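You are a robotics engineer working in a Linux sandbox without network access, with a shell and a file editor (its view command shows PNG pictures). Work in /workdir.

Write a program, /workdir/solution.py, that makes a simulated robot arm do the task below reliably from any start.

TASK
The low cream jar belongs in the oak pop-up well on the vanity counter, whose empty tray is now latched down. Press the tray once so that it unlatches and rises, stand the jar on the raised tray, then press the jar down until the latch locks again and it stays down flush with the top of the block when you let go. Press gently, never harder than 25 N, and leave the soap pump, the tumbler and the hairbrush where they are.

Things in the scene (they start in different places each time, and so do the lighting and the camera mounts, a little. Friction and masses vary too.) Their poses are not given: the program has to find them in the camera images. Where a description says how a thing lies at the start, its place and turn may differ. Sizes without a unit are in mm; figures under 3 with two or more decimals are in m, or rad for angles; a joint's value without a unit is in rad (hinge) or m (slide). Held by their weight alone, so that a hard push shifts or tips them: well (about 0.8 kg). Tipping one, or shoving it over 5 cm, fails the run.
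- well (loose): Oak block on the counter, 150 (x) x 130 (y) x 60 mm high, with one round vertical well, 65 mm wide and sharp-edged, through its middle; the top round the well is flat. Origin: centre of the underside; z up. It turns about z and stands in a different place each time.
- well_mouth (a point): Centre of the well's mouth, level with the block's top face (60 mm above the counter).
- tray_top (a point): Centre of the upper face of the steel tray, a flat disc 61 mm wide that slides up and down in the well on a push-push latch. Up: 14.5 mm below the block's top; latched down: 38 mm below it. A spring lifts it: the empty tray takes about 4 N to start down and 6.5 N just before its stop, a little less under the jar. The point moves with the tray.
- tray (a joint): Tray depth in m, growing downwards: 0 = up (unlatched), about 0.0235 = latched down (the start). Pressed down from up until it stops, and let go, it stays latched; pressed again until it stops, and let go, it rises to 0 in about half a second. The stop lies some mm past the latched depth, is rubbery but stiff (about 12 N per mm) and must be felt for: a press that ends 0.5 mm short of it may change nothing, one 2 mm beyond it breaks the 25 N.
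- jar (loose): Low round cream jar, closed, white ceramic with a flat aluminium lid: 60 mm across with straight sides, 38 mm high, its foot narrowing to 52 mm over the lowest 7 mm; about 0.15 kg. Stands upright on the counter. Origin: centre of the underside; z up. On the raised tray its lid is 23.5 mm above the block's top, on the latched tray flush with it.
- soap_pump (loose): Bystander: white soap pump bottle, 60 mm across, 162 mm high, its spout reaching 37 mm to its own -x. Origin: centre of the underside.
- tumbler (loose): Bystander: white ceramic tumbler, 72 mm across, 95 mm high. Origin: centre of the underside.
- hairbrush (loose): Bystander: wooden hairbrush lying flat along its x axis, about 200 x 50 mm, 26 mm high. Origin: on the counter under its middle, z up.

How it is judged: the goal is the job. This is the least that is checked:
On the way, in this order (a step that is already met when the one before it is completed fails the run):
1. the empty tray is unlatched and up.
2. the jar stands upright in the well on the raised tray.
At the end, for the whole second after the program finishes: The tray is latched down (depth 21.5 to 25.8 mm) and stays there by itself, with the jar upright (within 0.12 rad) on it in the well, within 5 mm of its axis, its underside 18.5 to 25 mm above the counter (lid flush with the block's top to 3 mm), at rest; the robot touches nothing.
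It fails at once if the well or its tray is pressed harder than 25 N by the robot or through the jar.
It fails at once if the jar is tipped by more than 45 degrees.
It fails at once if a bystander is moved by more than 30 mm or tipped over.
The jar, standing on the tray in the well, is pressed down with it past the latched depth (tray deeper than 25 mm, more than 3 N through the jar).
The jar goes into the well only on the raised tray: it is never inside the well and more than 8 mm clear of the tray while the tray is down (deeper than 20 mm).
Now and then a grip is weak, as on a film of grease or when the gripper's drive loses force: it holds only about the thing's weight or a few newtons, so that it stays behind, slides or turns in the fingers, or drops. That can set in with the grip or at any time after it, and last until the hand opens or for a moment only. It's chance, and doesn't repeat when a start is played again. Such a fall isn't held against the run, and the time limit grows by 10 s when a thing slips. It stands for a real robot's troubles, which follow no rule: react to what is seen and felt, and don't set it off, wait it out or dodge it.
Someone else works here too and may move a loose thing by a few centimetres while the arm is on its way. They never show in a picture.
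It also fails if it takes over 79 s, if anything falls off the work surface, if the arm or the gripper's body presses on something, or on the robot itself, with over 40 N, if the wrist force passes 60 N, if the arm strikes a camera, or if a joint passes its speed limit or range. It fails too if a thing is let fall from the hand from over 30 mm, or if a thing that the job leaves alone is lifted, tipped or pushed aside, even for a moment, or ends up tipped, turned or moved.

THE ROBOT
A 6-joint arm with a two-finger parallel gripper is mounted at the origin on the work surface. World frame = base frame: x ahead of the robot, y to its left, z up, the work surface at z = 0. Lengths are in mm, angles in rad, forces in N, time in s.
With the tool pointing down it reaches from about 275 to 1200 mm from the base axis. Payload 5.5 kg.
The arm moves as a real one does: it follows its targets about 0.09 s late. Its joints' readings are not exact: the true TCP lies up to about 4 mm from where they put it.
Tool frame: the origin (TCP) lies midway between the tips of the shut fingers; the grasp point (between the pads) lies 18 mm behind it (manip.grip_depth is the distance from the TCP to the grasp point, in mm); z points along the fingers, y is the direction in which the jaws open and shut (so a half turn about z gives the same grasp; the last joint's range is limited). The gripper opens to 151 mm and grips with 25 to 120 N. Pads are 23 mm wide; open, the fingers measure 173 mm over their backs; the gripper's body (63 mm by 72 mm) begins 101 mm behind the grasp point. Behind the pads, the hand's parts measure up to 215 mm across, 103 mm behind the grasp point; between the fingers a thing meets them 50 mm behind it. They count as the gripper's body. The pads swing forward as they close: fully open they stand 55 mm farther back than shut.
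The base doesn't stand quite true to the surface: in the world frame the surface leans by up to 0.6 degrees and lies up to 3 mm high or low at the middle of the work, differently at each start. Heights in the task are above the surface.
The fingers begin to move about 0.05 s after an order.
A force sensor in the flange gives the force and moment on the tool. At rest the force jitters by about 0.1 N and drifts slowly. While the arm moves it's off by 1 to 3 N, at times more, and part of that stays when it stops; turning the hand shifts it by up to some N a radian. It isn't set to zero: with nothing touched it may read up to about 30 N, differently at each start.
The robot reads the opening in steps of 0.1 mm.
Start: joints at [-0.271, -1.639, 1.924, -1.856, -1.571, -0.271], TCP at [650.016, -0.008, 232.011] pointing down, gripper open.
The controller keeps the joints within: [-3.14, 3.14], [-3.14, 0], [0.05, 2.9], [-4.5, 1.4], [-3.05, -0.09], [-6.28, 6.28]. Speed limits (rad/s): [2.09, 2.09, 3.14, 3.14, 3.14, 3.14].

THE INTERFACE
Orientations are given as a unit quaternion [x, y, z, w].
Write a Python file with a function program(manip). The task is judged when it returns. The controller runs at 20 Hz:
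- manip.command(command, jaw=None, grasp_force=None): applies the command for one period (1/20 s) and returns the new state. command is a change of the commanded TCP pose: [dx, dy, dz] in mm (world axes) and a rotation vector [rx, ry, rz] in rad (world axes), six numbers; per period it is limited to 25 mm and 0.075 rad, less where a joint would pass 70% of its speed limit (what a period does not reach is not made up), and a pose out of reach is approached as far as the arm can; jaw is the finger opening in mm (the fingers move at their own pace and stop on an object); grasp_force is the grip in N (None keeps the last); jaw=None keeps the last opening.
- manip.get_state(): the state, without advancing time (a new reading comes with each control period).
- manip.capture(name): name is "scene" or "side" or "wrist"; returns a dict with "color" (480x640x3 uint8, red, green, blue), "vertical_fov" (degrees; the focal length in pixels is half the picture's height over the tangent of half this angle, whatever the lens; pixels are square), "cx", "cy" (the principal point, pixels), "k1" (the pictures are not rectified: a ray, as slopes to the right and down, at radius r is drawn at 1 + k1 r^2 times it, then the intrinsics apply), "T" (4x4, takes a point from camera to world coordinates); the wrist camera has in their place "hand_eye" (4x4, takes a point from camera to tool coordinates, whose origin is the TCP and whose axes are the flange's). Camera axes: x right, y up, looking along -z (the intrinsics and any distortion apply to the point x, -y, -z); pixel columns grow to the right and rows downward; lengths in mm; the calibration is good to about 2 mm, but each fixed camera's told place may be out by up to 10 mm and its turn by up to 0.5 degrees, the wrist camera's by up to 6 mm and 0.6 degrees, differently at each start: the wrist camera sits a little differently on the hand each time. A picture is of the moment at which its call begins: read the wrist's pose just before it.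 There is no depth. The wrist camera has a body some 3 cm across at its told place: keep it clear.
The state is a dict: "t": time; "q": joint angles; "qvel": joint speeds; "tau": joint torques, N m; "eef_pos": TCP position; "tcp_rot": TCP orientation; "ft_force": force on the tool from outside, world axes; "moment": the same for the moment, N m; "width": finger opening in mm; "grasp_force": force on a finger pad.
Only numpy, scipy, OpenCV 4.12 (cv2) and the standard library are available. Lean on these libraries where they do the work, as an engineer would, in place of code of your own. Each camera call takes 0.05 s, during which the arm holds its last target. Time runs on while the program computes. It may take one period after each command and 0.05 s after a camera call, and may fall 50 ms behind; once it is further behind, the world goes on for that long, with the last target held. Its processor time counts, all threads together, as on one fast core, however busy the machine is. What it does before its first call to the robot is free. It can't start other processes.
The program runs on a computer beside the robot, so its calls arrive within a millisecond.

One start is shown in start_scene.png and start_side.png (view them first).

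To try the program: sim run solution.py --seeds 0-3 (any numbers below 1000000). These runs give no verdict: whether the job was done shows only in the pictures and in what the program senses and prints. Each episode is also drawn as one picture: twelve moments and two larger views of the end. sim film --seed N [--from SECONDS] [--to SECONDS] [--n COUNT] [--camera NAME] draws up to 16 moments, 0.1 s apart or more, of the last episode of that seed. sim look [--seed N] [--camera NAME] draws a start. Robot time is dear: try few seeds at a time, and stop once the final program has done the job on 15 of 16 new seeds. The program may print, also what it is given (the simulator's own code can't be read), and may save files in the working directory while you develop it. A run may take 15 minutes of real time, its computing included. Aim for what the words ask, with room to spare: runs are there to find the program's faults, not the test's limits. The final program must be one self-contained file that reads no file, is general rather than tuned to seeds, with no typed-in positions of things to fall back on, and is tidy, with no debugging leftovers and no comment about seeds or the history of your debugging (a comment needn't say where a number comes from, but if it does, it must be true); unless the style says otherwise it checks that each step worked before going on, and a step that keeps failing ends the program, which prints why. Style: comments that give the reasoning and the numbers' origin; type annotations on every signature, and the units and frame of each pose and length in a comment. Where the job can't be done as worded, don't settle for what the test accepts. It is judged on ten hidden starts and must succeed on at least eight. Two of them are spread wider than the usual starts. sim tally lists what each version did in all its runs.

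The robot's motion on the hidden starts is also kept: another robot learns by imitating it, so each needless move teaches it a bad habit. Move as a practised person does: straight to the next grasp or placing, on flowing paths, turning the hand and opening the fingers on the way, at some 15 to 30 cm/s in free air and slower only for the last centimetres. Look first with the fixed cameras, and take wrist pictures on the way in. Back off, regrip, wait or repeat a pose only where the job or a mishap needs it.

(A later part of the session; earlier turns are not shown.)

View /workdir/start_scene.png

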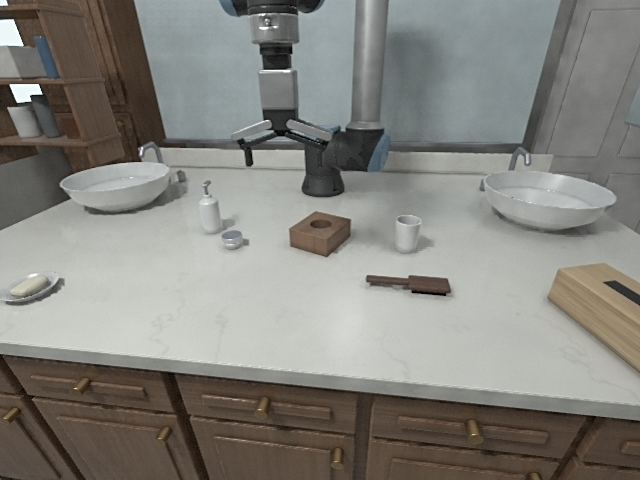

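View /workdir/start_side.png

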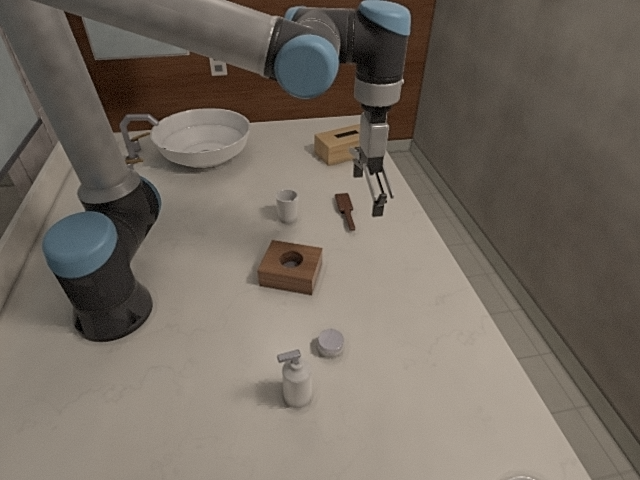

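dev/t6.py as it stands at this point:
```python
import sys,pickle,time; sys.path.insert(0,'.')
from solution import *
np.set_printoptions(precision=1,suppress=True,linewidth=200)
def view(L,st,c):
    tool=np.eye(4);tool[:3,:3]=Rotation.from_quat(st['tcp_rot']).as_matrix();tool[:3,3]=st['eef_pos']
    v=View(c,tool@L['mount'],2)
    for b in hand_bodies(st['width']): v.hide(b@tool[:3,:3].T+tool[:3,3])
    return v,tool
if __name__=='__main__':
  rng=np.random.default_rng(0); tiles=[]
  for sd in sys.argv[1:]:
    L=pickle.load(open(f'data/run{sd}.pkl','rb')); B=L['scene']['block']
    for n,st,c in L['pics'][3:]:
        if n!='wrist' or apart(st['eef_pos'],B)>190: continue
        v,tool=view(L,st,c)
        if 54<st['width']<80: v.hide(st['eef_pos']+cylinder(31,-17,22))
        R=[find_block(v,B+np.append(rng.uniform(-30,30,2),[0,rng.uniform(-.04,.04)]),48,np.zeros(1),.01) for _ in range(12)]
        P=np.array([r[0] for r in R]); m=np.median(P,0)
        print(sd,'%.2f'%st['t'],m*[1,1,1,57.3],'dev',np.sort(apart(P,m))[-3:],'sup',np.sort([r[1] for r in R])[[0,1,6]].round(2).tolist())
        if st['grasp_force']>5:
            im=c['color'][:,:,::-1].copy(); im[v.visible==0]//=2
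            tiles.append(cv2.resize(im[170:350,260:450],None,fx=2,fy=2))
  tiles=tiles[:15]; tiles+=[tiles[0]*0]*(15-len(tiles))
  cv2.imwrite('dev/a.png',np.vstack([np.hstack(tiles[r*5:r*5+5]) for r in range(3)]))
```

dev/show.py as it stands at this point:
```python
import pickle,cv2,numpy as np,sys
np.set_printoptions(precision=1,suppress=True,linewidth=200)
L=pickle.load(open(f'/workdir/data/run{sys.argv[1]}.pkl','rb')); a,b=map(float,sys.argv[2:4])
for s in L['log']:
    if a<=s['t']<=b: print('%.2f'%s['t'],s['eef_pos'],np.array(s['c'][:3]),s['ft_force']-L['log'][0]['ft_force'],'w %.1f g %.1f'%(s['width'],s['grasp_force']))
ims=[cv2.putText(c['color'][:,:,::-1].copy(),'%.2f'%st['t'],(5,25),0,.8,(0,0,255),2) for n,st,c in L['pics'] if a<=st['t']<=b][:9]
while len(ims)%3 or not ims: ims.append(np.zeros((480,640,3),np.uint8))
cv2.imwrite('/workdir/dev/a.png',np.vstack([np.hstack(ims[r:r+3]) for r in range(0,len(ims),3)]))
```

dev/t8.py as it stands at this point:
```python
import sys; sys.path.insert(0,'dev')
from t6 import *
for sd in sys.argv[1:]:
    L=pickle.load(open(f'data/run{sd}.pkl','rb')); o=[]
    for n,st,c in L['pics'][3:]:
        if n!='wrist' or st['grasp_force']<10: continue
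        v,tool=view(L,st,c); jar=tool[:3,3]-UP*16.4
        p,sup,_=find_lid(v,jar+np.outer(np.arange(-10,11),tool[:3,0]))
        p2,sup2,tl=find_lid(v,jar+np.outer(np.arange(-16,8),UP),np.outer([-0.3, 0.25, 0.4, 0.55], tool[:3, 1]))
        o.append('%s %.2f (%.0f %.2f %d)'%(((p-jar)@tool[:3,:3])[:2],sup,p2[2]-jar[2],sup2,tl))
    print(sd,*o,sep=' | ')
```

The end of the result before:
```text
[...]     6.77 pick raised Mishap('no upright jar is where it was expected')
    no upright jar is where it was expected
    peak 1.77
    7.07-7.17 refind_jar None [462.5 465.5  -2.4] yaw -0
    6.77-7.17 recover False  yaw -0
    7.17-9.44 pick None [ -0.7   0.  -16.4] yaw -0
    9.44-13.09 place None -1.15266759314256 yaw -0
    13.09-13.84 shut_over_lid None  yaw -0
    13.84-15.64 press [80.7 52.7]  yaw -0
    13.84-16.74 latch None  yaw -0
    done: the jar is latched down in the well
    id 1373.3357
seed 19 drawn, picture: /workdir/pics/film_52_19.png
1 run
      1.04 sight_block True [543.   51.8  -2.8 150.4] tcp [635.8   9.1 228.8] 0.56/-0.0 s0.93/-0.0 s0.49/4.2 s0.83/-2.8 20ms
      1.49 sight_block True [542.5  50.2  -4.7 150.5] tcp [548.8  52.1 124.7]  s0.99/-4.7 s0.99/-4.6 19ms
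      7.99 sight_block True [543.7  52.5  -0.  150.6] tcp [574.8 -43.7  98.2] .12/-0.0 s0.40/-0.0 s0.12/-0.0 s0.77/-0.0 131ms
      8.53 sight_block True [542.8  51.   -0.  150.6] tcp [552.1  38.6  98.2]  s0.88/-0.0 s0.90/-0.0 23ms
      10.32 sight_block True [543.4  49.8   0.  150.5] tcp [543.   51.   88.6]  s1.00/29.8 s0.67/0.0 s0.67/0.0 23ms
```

```bash
cd /workdir; export OMP_NUM_THREADS=1; cat > dev/t12.py <<'E'
import sys; sys.path.insert(0,'dev')
from t6 import *
im=np.full((1000,1600,3),255,np.uint8); row=0
for sd in sys.argv[1:]:
    L=pickle.load(open(f'data/run{sd}.pkl','rb')); sc=Scene(**L['scene']); C=sc.columns(False); C=C[C[:,2]>sc.block[2]+70]; C[:,3]-=8
    P=np.array([[*s['eef_pos'],np.arctan2(*Rotation.from_quat(s['tcp_rot']).as_matrix()[1::-1,0])] for s in L['log']]); t=np.array([s['t'] for s in L['log']])
    r=[clearance(p[None],s['width'],s['grasp_force']>10,C)[0] for p,s in zip(P,L['log'])]
    v=np.linalg.norm(np.diff(P[:,:3],axis=0),axis=1)/np.diff(t)
    print(sd,'clear %.0f'%min(r),'vmax %.0f'%v.max(),'drift',(P[0,:3]+np.sum([s['c'][:3] for s in L['log'][1:]],0)-P[-1,:3]))
    if sd in('12','18','14','10'):
        y0=240+row*250; row+=1
        for y,col in ((v*.7,(0,0,255)),(P[1:,2],(255,0,0)),(np.array([s['width'] for s in L['log'][1:]]),(0,160,0))):
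            cv2.polylines(im,[np.c_[t[1:]*105,y0-y].astype(np.int32)],False,col,1,cv2.LINE_AA)
cv2.imwrite('dev/a.png',im)
print(cKDTree(np.empty((0,2))).query(np.zeros((2,2,2)))[0])
E
python3 dev/t12.py 0 2 3 4 5 7 8 10 11 12 13 14 15 16 17 18 19; python3 dev/show.py 17 13.2 13.8 | cut -c1-100;  python3 dev/t12.py 10 12 14 18 >/dev/null; sed -n '/^# -* motion/,$p' solution.py
```

View /workdir/dev/a.png

```text
0 clear 29 vmax 361 drift [ 0.5 -0.9  2.3]
2 clear 96 vmax 393 drift [0.5 0.3 2.2]
3 clear 41 vmax 433 drift [ 0.4 -0.1  2.3]
4 clear 116 vmax 414 drift [ 0.7 -0.3  2.3]
5 clear 30 vmax 308 drift [0.6 1.  2.2]
7 clear 85 vmax 359 drift [ 0.2 -0.5  2.3]
8 clear 38 vmax 383 drift [ 0.8 -0.4  2.3]
10 clear 72 vmax 462 drift [0.8 0.3 2.3]
11 clear 129 vmax 423 drift [0.9 0.1 2.4]
12 clear 135 vmax 388 drift [-0.  -1.1  2.2]
13 clear 145 vmax 320 drift [0.9 0.3 2.2]
14 clear 24 vmax 397 drift [ 0.5 -0.7  2.3]
15 clear 58 vmax 443 drift [ 0.3 -0.6  2.3]
16 clear 65 vmax 359 drift [0.7 0.9 2.3]
17 clear 49 vmax 303 drift [-0.8  1.4  2.2]
18 clear 89 vmax 392 drift [ 0.7 -0.6  2.2]
19 clear 113 vmax 416 drift [ 0.3 -1.1  2.2]
[[inf inf]
 [inf inf]]
13.22 [ 578.4 -293.4   22.9] [0.2 0.9 9. ] [ 0.3 -1.  -3.6] w 57.6 g 42.6
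13.28 [ 578.5 -292.9   30.4] [ 0.6  2.3 10.4] [-0.2 -1.6 -3.1] w 57.6 g 42.6
13.32 [ 579.1 -291.6   39.8] [ 1.   3.7 11. ] [-0.5 -2.  -2.8] w 57.6 g 42.6
13.38 [ 580.  -288.9   50.3] [ 1.4  5.  10.9] [-1.  -2.  -3.6] w 57.6 g 42.6
13.43 [ 581.3 -284.9   61.2] [ 1.8  6.3 10. ] [-1.5 -2.  -2.3] w 57.6 g 35.2
13.47 [ 583.  -279.6   71.7] [2.1 7.6 8.3] [-0.8 -2.2 -0.1] w 58.5 g 15.9
13.53 [ 585.1 -272.9   81.1] [2.5 8.7 6. ] [-0.1 -2.   1. ] w 58.5 g 15.3
13.57 [ 587.5 -265.    88.6] [2.8 9.8 3.3] [-0.7 -2.2  1. ] w 58.5 g 13.1
13.62 [ 590.1 -256.    93.7] [ 3.  10.8  0.6] [-0.7 -2.3  1.6] w 58.5 g 6.5
13.68 [ 593.1 -246.    96.3] [ 3.3 11.6  0. ] [-0.2 -2.2  2. ] w 48.2 g 0.0
13.72 [ 596.  -235.1   97. ] [2. 7. 0.] [0.6 1.4 1. ] w 35.6 g 0.0
13.78 [ 598.4 -225.9   97. ] [1.1 4.1 0. ] [ 0.5  1.6 -0.3] w 42.0 g 0.0
# ---------------------------------------------------------------- motion

@dataclass
class Stroke:
    """A smooth change of hand pose (mm, rad). Overlapping strokes add up to a flowing path."""

    start: float  # s
    span: float  # s
    change: Array

    def done_by(self, time: Any) -> Array:
        """The part of the change made by time (s; one or several)."""
        phase = np.clip((np.asarray(time) - self.start) / self.span, 0, 1)
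        return (1 - np.cos(np.pi * phase))[..., None] / 2 * self.change


def stroke(change: Array, start: float = 0.0, speed: float = SPEED) -> Stroke:
    """The quickest stroke within the limits, from start (s) at up to speed (mm/s)."""
    length = np.linalg.norm(change[:3])
    span = max(np.pi / 2 * length / speed, np.pi * np.sqrt(length / (2 * ACCEL)),
               np.pi / 2 * abs(change[3]) / TURN_SPEED, 0.15)
    return Stroke(start, span, change)


class Arm:
    """Plays strokes through the controller and keeps the latest readings."""

    def __init__(self, manip: Any) -> None:
        self.manip = manip
        self.state = manip.get_state()
        ahead = self.tool()[:3, 0]
        self.sent = np.append(self.state["eef_pos"], np.arctan2(ahead[1], ahead[0]))  # hand pose
        self.origin = self.sent.copy()  # the hand pose that the strokes are added to
        self.last_step = np.zeros(4)
        self.strokes: list[Stroke] = []
        self.clock = 0.0  # s along the strokes; it pauses while the program thinks
        self.jaw: float = self.state["width"]  # mm, wanted
        self.lifts: deque[float] = deque(maxlen=10)  # N, the latest upward forces
        self.squeezes: deque[float] = deque([0.0], maxlen=2)  # N, the latest pad forces

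    @property
    def z(self) -> float:
        """The TCP's measured height (mm)."""
        return self.state["eef_pos"][2]

    @property
    def goal(self) -> Array:
        """The hand pose at which the strokes will end."""
        return self.origin + sum(s.change for s in self.strokes)

    @property
    def time_left(self) -> float:
        return max([s.start + s.span - self.clock for s in self.strokes], default=0.0)

    @property
    def touching(self) -> bool:
        return self.state["grasp_force"] > TOUCH_FORCE

    @property
    def holding(self) -> bool:
        """Whether something of the jar's size is between the pads, however weakly held."""
        return self.state["width"] > JAW_EMPTY and max(self.squeezes) > 0.1

    def tool(self) -> Array:
        """The measured tool pose (4x4, tool to world, mm)."""
        pose = np.eye(4)
        pose[:3, :3] = Rotation.from_quat(self.state["tcp_rot"]).as_matrix()
        pose[:3, 3] = self.state["eef_pos"]
        return pose

    def add(self, *strokes: Stroke) -> None:
        """Queue strokes whose start times count from now."""
        self.strokes += [Stroke(s.start + self.clock, s.span, s.change) for s in strokes]

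    def head_for(self, z: float, speed: float = SPEED) -> None:
        """Queue a vertical stroke that makes the TCP end at height z (mm)."""
        self.add(stroke(RISE * (z - self.goal[2]), speed=speed))

    def step(self, climb: float = 0.0, periods: float = 1.0) -> None:
        """Run one period, going periods along the strokes and climbing at climb (mm/s) as well."""
        self.clock += periods * PERIOD
        self.origin = self.origin + RISE * climb * PERIOD
        change = self.origin + sum(s.done_by(self.clock) for s in self.strokes) - self.sent
        # The controller drops what passes its limits (25 mm, 0.075 rad, and per joint
        # 0.073 rad at the base and 0.11 rad at the wrist), so stay within them here.
        swing = np.hypot(*change[:2]) / np.hypot(*self.sent[:2])
        change /= max(1.0, np.linalg.norm(change[:3]) / 24, abs(change[3]) / 0.072,
                      swing / 0.055, (abs(change[3]) + 1.2 * swing) / 0.105)
        self.state = self.manip.command([*change[:3], 0.0, 0.0, change[3]], self.jaw, GRIP_FORCE)
        self.sent, self.last_step = self.sent + change, change
        self.lifts.append(self.state["ft_force"][2])
        self.squeezes.append(self.state["grasp_force"])

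    def finish(self, early: float = 0.0) -> None:
        """Play the strokes until early (s) before their end."""
        while self.time_left > early + 1e-6:
            self.step()

    def wait_for(self, ready: Callable[[], bool], limit: float) -> bool:
        """Carry on until ready() holds, for at most limit (s); says whether it does."""
        for _ in range(round(limit / PERIOD)):
            if ready():
                break
            self.step()
        return ready()

    def freeze(self, yielding: bool = False) -> None:
        """Drop the strokes and hold the last target, or, if yielding, the height reached."""
        self.origin, self.strokes = self.sent.copy(), []
        if yielding:  # the target is ahead of the lagging arm and would pull it further in
            self.origin[2] = self.z
            self.last_step = np.zeros(4)

    def brake(self) -> None:
        """Drop the strokes and slow down smoothly."""
        last = self.last_step
        for share in (0.6, 0.35, 0.15):
            self.origin, self.strokes = self.sent + share * last, []
            self.step()

    def push_gauge(self) -> Callable[[], float]:
        """A reading of how hard (N) the tool pushes down, zeroed on the last half second."""
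        zero = float(np.median(self.lifts))
        return lambda: self.lifts[-1] - zero


def clearance(poses: Array, width: float, loaded: bool, columns: Array) -> Array:
    """Room (mm) between the columns and the hand at each of poses (n, 4), opened to width (mm)."""
    tip = pad_setback(width)
    # Boxes open at the top: half sizes along tool x and y, and height above the TCP (mm).
    boxes = [(PAD_HALF, width / 2 + PAD_THICK, tip), (22, width / 2 + 34, tip + 42), (36, 36, 119)]
    if loaded:
        boxes.append((JAR_R, JAR_R, tip + GRIP_OVERLAP - JAR_H))
    dx, dy = (columns[:, i] - poses[:, i, None] for i in (0, 1))
    c, s = np.cos(poses[:, 3, None]), np.sin(poses[:, 3, None])
    x, y = np.abs(c * dx + s * dy), np.abs(c * dy - s * dx)
    room = [np.maximum(np.hypot(np.maximum(x - half_x, 0), np.maximum(y - half_y, 0)) - columns[:, 3],
                       poses[:, 2, None] + bottom - columns[:, 2]) for half_x, half_y, bottom in boxes]
    return np.min(room, axis=(0, 2))


def choose_yaw(tcp: Array, yaw_now: float, width: float, columns: Array) -> float:
    """The least turn from yaw_now that leaves the hand good room with its TCP at tcp (mm)."""
    yaws = np.radians(np.arange(-100, 101, 5.0))  # covers every grasp, camera away from the arm
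    yaws = np.append(yaws, yaw_now)
    poses = np.column_stack([np.tile(tcp, (len(yaws), 1)), yaws])
    room = clearance(poses, width, False, columns)
    # Room beyond 25 mm is of no use. Any turn must gain 2 mm, and 6 mm more per radian.
    turn = np.abs(yaws - yaw_now)
    return float(yaws[np.argmax(np.minimum(room, 25) - 6 * turn - 2 * (turn > 0))])


def plan(start: Array, goal: Array, lift: float, width: float, loaded: bool, columns: Array) -> list[Stroke]:
    """Strokes up, across and down between two hand poses, as low and as blended as is safe.

    The hand first rises straight by lift (mm), out of or off whatever it is at.
    """
    across = (goal - start) * [1, 1, 0, 1]
    lowest = max(start[2] + 1.5 * lift, goal[2])
    for height in lowest + np.arange(0, 220, 15.0):
        up, down = stroke(RISE * (height - start[2])), stroke(RISE * (goal[2] - height))
        free_at = up.span * np.arccos(1 - 2 * lift / max(up.change[2], 1e-6)) / np.pi
        for blend in (1.0, 0.6, 0.3):
            over = stroke(across, free_at + (up.span - free_at) * (1 - blend))
            down.span = max(stroke(down.change).span, blend * over.span * 0.8)
            down.start = max(over.start + over.span + 0.15 - blend * down.span, 0.7 * up.span)
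            times = np.arange(over.start, down.start + down.span, 0.07)
            path = start + sum(s.done_by(times) for s in (up, over, down))
            # The ends are as tight as the job makes them, so the margin tapers there.
            to_end = np.minimum(apart(path, start), apart(path, goal))
            moving = to_end > 3
            wanted = np.minimum(MARGIN, to_end[moving] / 2)
            if np.all(clearance(path[moving], width, loaded, columns) >= wanted):
                return [up, over, down]
    return [up, stroke(across, up.span), stroke(down.change, up.span + stroke(across).span)]


# ---------------------------------------------------------------- the job

class Job:
    """The steps of the task, each with its check."""

    def __init__(self, manip: Any) -> None:
        self.manip = manip
        self.arm = Arm(manip)
        shots = [manip.capture(name) for name in FIXED_CAMERAS]
        self.mount = calibrate_mount(manip.capture("wrist"), self.arm.state["width"])
        views = [View(shot, shot["T"]) for shot in shots]
        self.scene = survey(views)
        self.eyes = [view.eye for view in views]  # the fixed cameras' corrected places (mm)
        self.stop_z: float | None = None  # mm, the tray's face at its stop, once felt
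        self.held: Array | None = None  # mm, the held jar's place from the TCP, at yaw 0
        self.slid = 0.0  # mm that the held jar seems to have slid down since
        self.seems_turned = False  # in the last picture; it takes two to be sure
        self.home: Array | None = None  # mm, where the jar was last gripped on the counter
        self.mistaken: list[Array] = []  # mm, places wrongly taken for the jar's

    @property
    def top(self) -> float:
        """Height (mm) of the block's top."""
        return self.scene.block[2] + BLOCK_H

    @property
    def seat(self) -> Array:
        """The jar's place (mm) on the raised tray."""
        return self.scene.block[:3] + UP * (BLOCK_H - TRAY_UP)

    # ------------------------------------------------------------ looking

    def look(self, name: str) -> View:
        """A picture in the world frame, with the hand masked out."""
        self.arm.state = self.manip.get_state()
        tool = self.arm.tool()
        shot = self.manip.capture(name)
        if name == "wrist":
            view = View(shot, tool @ self.mount, shrink=2)
        else:
            view = View(shot, shot["T"])
            view.eye = self.eyes[FIXED_CAMERAS.index(name)]
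        for body in hand_bodies(self.arm.state["width"]):
            view.hide(body @ tool[:3, :3].T + tool[:3, 3])
        return view

    def in_sight(self, place: Array) -> bool:
        """Whether the wrist camera would show a thing at place (mm) clear of the hand."""
        x, y, z, _ = np.linalg.solve(self.arm.tool() @ self.mount, np.append(place[:3] + UP * JAR_H, 1))
        return abs(x / z) < 0.48 and -0.1 < y / -z < 0.42  # slopes to the side and up

    def align_fixed_cameras(self) -> None:
        """Shift the fixed cameras, and what they saw, to put the block where the hand found it."""
        scene = self.scene
        shifts = []
        for i, name in enumerate(FIXED_CAMERAS):
            pose, support = find_block(self.look(name), scene.block, 28, np.zeros(1), 0.01)
            shifts.append((scene.block - pose)[:3] if support > 0.5 else np.zeros(3))
            self.eyes[i] = self.eyes[i] + shifts[-1]
            self.arm.step(EASE_SPEED)
        shift = np.append(np.mean(shifts, axis=0)[:2], scene.block[2])
        scene.jar, scene.pump, scene.tumbler, scene.brush = (
            places + shift for places in (scene.jar, scene.pump, scene.tumbler, scene.brush))

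    def sight_block(self, view: View) -> bool:
        """Update the block's pose from a wrist picture; says whether it was seen."""
        if self.held is not None:
            self.watch_grip(view)
        rise = 5.0 if self.stop_z is None else 0.01  # a felt height is better than a seen one
        pose, support = find_block(view, self.scene.block, 48, np.zeros(1), rise)
        if support < 0.55:  # someone may have moved and turned it
            pose, support = find_block(view, self.scene.block, 64, WIDE_TURNS, rise)
        if support > 0.5:
            self.scene.block = pose
        return support > 0.5 and not (self.held is not None and self.seems_turned)

    def sight_jar(self, view: View) -> bool:
        """Update the standing jar's place from a wrist picture; says whether it was seen."""
        scene = self.scene
        if apart(scene.jar, self.seat) < WELL_R:
            place, support, _ = self.find_in_well(view)
        else:
            places = grid(scene.jar, 58, 58, 2.5).reshape(-1, 3)  # someone may have moved it
            outside = scene.outside_block(places)
            level = outside > 20 if scene.outside_block(scene.jar) > 0 else outside < 0
            place, support, _ = find_lid(view, places[scene.free(places) & level])
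        if support > 0.5:
            scene.jar = place
        return support > 0.5

    def find_in_well(self, view: View) -> tuple[Array, float, bool]:
        """As find_lid, for a jar that is seated or leans on the well's rim."""
        place, support, tilted = find_lid(view, grid(self.seat, 16, 16, 2.0).reshape(-1, 3), RIM_TILTS)
        if tilted:  # leaning raises the lid's centre by about 6 mm
< truncated lines 303-331 >
... for wrong in self.mistaken:
            possible &= apart(places, wrong) > 25
        views = [self.look(name) for name in (*FIXED_CAMERAS, "wrist")]
        for view, body in product(views, scene.bystander_bodies()):
            view.hide(body)
        # The well's mouth is as round as the lid, but a lid does not look like wood.
        wood = sum(view.woodiness(places + UP * JAR_H) for view in views[:2]) * (outside < 0)
        scores = (joint_score(views, JAR, places) - wood / 2) * possible * scene.free(places)
        if scores.max() < 0.95:  # hardly more than three hidden views would score
            raise Failed("no upright jar can be found")
        scene.jar = peak(scores, places)

    # ------------------------------------------------------------ moving

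    def check_grip(self) -> None:
        """Notice a lost jar, and keep the fingers from shutting on it where it lands."""
        if self.held is not None and not self.arm.holding:
            self.held, self.arm.jaw = None, JAW_PICK
            raise Mishap("the jar has left the fingers")

    def set_off(self, goal: Array, lift: float, jaw: float) -> None:
        """Queue a clear path to the hand pose goal that starts with a lift (mm); jaw in mm."""
        loaded = self.held is not None
        width = max(jaw, self.arm.state["width"])
        self.arm.add(*plan(self.arm.goal, goal, lift, width, loaded, self.scene.columns(not loaded)))

    def approach(self, thing: Array, aim: Callable[[float], Array], sight: Callable[[View], bool],
                 lift: float, jaw: float) -> bool:
        """Travel to the hand pose aim(yaw) over the thing at a place (mm) that sight() updates.

        The hand first rises by lift (mm), then sets the fingers to jaw (mm). Returns,
        still moving, once a last picture confirms the aim; False if none does.
        """
        arm = self.arm
        free_z = arm.goal[2] + lift - 1
        self.set_off(aim(arm.goal[3]), lift, jaw)
        since_look, late_looks = 0, 0
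        while late_looks < 6:
            if arm.z > free_z:
                arm.jaw = jaw
            self.check_grip()
            arriving = arm.time_left < 0.3
            due = since_look >= 2 if arriving else since_look >= 4 and arm.time_left > 0.45
            if not (due and (arriving or self.in_sight(thing))):
                arm.step()
                since_look += 1
                continue
            # The arm holds for a period during a picture; the steps on either side make it up.
            arm.step(periods=1.5)
            seen = sight(self.look("wrist"))
            change = aim(arm.goal[3]) - arm.goal
            correction = stroke(change)
            correction.span = max(correction.span, min(arm.time_left, 0.5))
            arm.add(correction)
            arm.step(periods=1.5)
            if arriving and seen and np.linalg.norm(change[:3]) < 4 and abs(change[3]) < 0.05:
                return True
            since_look, late_looks = 0, late_looks + arriving
        return False

    def over_well(self, yaw: float) -> Array:
        """The hand pose that holds the shut fingertips, or the jar, just above the well."""
        columns = self.scene.columns(False)
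        bystanders = columns[columns[:, 2] > self.top + 10]
        if self.held is None:
            yaw = choose_yaw(self.scene.block[:3] + UP * (BLOCK_H - TRAY_LATCHED), yaw, 0.0, bystanders)
            offset = np.zeros(3)
        else:
            yaw = choose_yaw(self.scene.block[:3] + UP * BLOCK_H, yaw, JAW_RELEASE, bystanders)
            offset = turned(self.held[None], yaw)[0] - UP * self.slid
        return np.append(self.scene.block[:3] + UP * (BLOCK_H + HOVER) - offset, yaw)

    def approach_well(self, lift: float) -> None:
        """Travel to just above the well, first rising by lift (mm)."""
        if not self.approach(self.scene.block, self.over_well, self.sight_block, lift, 0.0):
            raise Failed("the wrist camera does not see the block")

    def withdraw(self, z: float) -> None:
        """Rise straight to height z (mm), if not there yet, and stop."""
        self.arm.head_for(max(z, self.arm.goal[2]))
        self.arm.finish()

    # ------------------------------------------------------------ the latch

    def press(self, quick_to: float, speed: float, touch_by: float, stop_by: float) -> tuple[float, float] | None:
        """Press down with the shut fingers until the stop is felt.

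        Goes at up to speed (mm/s) to quick_to, then creeps. Returns the heights of the first
        touch and of the stop, or None if they do not come by touch_by and stop_by.
        All heights are the TCP's, in mm.
        """
        arm = self.arm
        push = arm.push_gauge()
        arm.head_for(quick_to, speed)
        touch_z = None
        while push() < STOP_FORCE:
            if touch_z is None and arm.touching:
                touch_z = arm.z
            if arm.z < (touch_by if touch_z is None else stop_by):
                arm.freeze()
                return None
            creep = SEEK_SPEED if touch_z is None else PRESS_SPEED
            arm.step(-creep if arm.time_left < 0.1 else 0.0)
        stop_z = arm.z
        arm.freeze()
        arm.step()  # the lagging arm sinks a little further into the stop
        return stop_z if touch_z is None else touch_z, stop_z

    def tray_follows(self, latched_z: float) -> bool:
        """Ease off to 4 mm above latched_z (TCP, mm): only a free tray still pushes there."""
        while self.arm.z < latched_z + 4:
            self.arm.step(EASE_SPEED)
        return self.arm.touching

    def unlatch(self) -> None:
        """Press the empty tray once, so that it rises."""
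        arm = self.arm
        for attempt in range(TRIES):
            self.approach_well(max(self.top + 5 - arm.z, 5.0) if attempt else 0.0)
            if not arm.wait_for(lambda: arm.state["width"] < 30, 1.5):
                raise Failed("the fingers do not shut")
            tray = self.top - TRAY_LATCHED  # as seen: in trials up to 4 mm too low
            felt = self.press(tray + 8, 150, tray - 8, tray - 16)
            if felt and felt[0] < tray + 12 and felt[0] - felt[1] > 1.5:  # a spring, then a stop
                touch_z, stop_z = felt
                if self.tray_follows(touch_z) or arm.wait_for(lambda: arm.touching, 0.5):
                    # The touch gives the true height, and so the camera's error along the tool.
                    self.scene.block[2] += touch_z - tray
                    self.mount[2, 3] -= touch_z - tray
                    self.stop_z = stop_z
                    return
            print("the tray did not rise")
        self.withdraw(self.top + 50)
        raise Failed("the tray does not unlatch")

    def latch(self) -> None:
        """Press the seated jar down until the tray stays down."""
        stop = self.stop_z + JAR_H  # the stop is where it was, one jar higher
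        for _ in range(TRIES):
            felt = self.press(stop + 3, 55, self.seat[2] + JAR_H - 10, stop - 4)
            if felt is None or felt[1] > stop + 3:
                raise Mishap("the jar does not go down with the tray")
            if not self.tray_follows(self.top):
                self.withdraw(self.top + 60)
                return
            print("the tray did not latch")
        self.withdraw(self.top + 60)
        raise Failed("the tray does not latch")

    # ------------------------------------------------------------ the jar

    def grasp_z(self) -> float:
        """The TCP's height (mm) for gripping the standing jar."""
        return self.scene.jar[2] + JAR_H - GRIP_OVERLAP - pad_setback(2 * JAR_R)

    def over_jar(self, yaw: float) -> Array:
        """The hand pose from which to go straight down round the jar."""
        x, y, z = self.scene.jar
        columns = self.scene.columns(False)
        beside = columns[columns[:, 2] > z + JAR_H / 2]  # not what it stands on
        yaw = choose_yaw(np.array([x, y, self.grasp_z()]), yaw, JAW_PICK, beside)
        return np.array([x, y, z + JAR_H + HOVER, yaw])

    def pick(self, lift: float) -> None:
        """Go to the jar, first rising by lift (mm), and grip it."""
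        arm, scene = self.arm, self.scene
        if not self.approach(scene.jar, self.over_jar, self.sight_jar, lift, JAW_PICK):
            if self.mistaken and self.home is not None:
                raise Failed("the jar is not upright after its fall")
            self.mistaken.append(scene.jar)
            raise Mishap("no upright jar is where it was expected")
        if not arm.wait_for(lambda: arm.state["width"] > JAW_PICK - 8, 1.0):
            raise Failed("the fingers do not open")
        push = arm.push_gauge()
        arm.head_for(self.grasp_z(), 130)
        while arm.time_left > 0:
            arm.step()
            if push() > KNOCK_FORCE:
                arm.freeze(yielding=True)
                raise Mishap("a finger came down on something")
        arm.jaw = 0.0
        arm.wait_for(lambda: arm.state["width"] < 2 * JAR_R + 1, 0.6)
        if not arm.wait_for(lambda: arm.holding, 0.2) or arm.state["width"] > 2 * JAR_R + 4:
            raise Mishap("the fingers did not close on the jar")

        # The jaws have centred the jar one way; the camera measures the other. It will
        # measure the block too, so its errors cancel in the placing.
        ahead = arm.tool()[:3, 0]
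        centre = np.append(arm.state["eef_pos"][:2], scene.jar[2])
        place, support, _ = find_lid(self.look("wrist"), centre + np.outer(np.arange(-10, 11), ahead))
        off = (place - centre) @ ahead if support > 0.5 else 0.0
        self.held = np.array([off, 0.0, centre[2] - arm.z])
        self.slid, self.seems_turned = 0.0, False
        if scene.outside_block(centre) > 0:
            self.home = centre

    def lower_jar(self, surface: float, hard: float) -> None:
        """Stand the held jar on a surface, creeping past the height hard where it could knock (mm)."""
        arm = self.arm
        push = arm.push_gauge()
        rest, knock = surface - self.held[2], hard - self.held[2]  # as heights of the TCP
        arm.head_for(knock + self.slid + 6, 100)
        # The tray takes the jar's weight and yields at 4 N, so feel for 2.5 N. The grip's
        # height is known to about 3 mm; 4 mm past it, the fingertips still clear the block.
        while arm.goal[2] > rest - 4 and not (arm.z < rest + 5 + self.slid / 2 and push() > 2.5):
            creep = SEEK_SPEED if arm.z > knock - 2 or knock <= rest else 2 * SEEK_SPEED
            arm.step(-creep if arm.time_left < 0.15 else 0.0)
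            self.check_grip()
            if push() > KNOCK_FORCE:
                break
        arm.freeze(yielding=push() > KNOCK_FORCE / 2)

    def release(self, jaw: float) -> None:
        """Open the fingers towards jaw (mm) until they are clear of the jar."""
        self.held, self.arm.jaw = None, jaw
        if not self.arm.wait_for(lambda: self.arm.state["width"] > 2 * JAR_R + 4, 1.0):
            raise Failed("the fingers do not open")

    def place(self) -> None:
        """Carry the jar to the well and stand it on the raised tray."""
        self.approach_well(12.0)
        self.lower_jar(self.seat[2], self.top)
        if self.arm.z + self.held[2] > self.seat[2] + 7 + self.slid / 2:
            raise Mishap("the jar caught on the well's rim")
        self.release(JAW_RELEASE)

    def shut_over_lid(self) -> None:
        """Bring the shut fingertips just above the seated jar's lid, checking it on the way."""
        arm = self.arm
        lid = self.seat[2] + JAR_H
        goal = np.append(self.seat + UP * (JAR_H + 12), arm.goal[3])
        if apart(goal, arm.goal) > 10:  # after a mishap the hand may be elsewhere
            self.set_off(goal, 0.0, JAW_RELEASE)
        else:
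            arm.add(stroke(goal - arm.goal))
        arm.wait_for(lambda: arm.z > lid - 2 and arm.time_left < 0.2, 4.0)
        arm.jaw = 0.0
        arm.step()
        view = self.look("wrist")
        _, support, tilted = self.find_in_well(view)
        if tilted and support > 0.5:
            raise Mishap("the jar leans in the well")
        view.hide(self.seat + cylinder(JAR_R + 3, TRAY_UP, JAR_H))
        self.sight_block(view)
        arm.add(stroke(np.append(self.seat[:2] - arm.goal[:2], [0.0, 0.0])))
        if not arm.wait_for(lambda: arm.state["width"] < 25 and arm.time_left < 0.1, 1.5):
            raise Failed("the fingers do not shut above the jar")

    def put_back(self) -> None:
        """Stand a badly held jar on the counter again, where it rights itself when let go."""
        arm = self.arm
        self.scene.jar = self.home
        yaw = self.over_jar(arm.goal[3])[3]
        goal = np.append(self.home + UP * HOVER - turned(self.held[None], yaw)[0], yaw)
        self.set_off(goal, max(self.top + 5 - self.held[2] - arm.z, 0.0), 0.0)
        arm.wait_for(lambda: arm.time_left < 0.15 or not arm.holding, 10.0)
        try:
            self.check_grip()
            self.slid += 6  # a turned jar's foot hangs lower
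            self.lower_jar(self.home[2], self.home[2])
        except Mishap as reason:
            print(reason)
            arm.brake()

    def recover(self) -> bool:
        """Free the hand and find the jar again; says whether it is seated in the well."""
        arm, scene = self.arm, self.scene
        arm.brake()
        if self.held is not None:
            self.put_back()
        elif arm.jaw < JAW_EMPTY:  # shut fingers may be down in the well
            self.withdraw(arm.z + 15)
        self.release(JAW_PICK)
        near_block = scene.outside_block(arm.goal[:3]) < 2 * JAR_R
        self.withdraw((self.top if near_block else scene.block[2]) + JAR_H + HOVER)
        arm.wait_for(lambda: arm.state["width"] > JAW_PICK - 2, 0.6)
        # A jar that was in the hand has not gone far; one that never was may be anywhere.
        self.refind_jar(search_area() if self.home is None else grid(arm.goal, 160, 160, 4.0))
        if apart(scene.jar, self.seat) > WELL_R:
            return False
        place, support, tilted = self.find_in_well(self.look("wrist"))
        return support > 0.5 and not tilted and apart(place, self.seat) < 5

    def run(self) -> None:
        self.unlatch()
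        self.align_fixed_cameras()
        lift, seated = self.top + 5 - self.arm.z, False
        for _ in range(TRIES + 1):
            try:
                if not seated:
                    self.pick(lift)
                    self.place()
                self.shut_over_lid()
                self.latch()
                return
            except Mishap as reason:
                print(reason)
                lift, seated = 0.0, self.recover()
        raise Failed("the jar could not be seated in the well")


def program(manip: Any) -> None:
    try:
        Job(manip).run()
        print("done: the jar is latched down in the well")
    except Failed as reason:
        print(f"stopped: {reason}")
```

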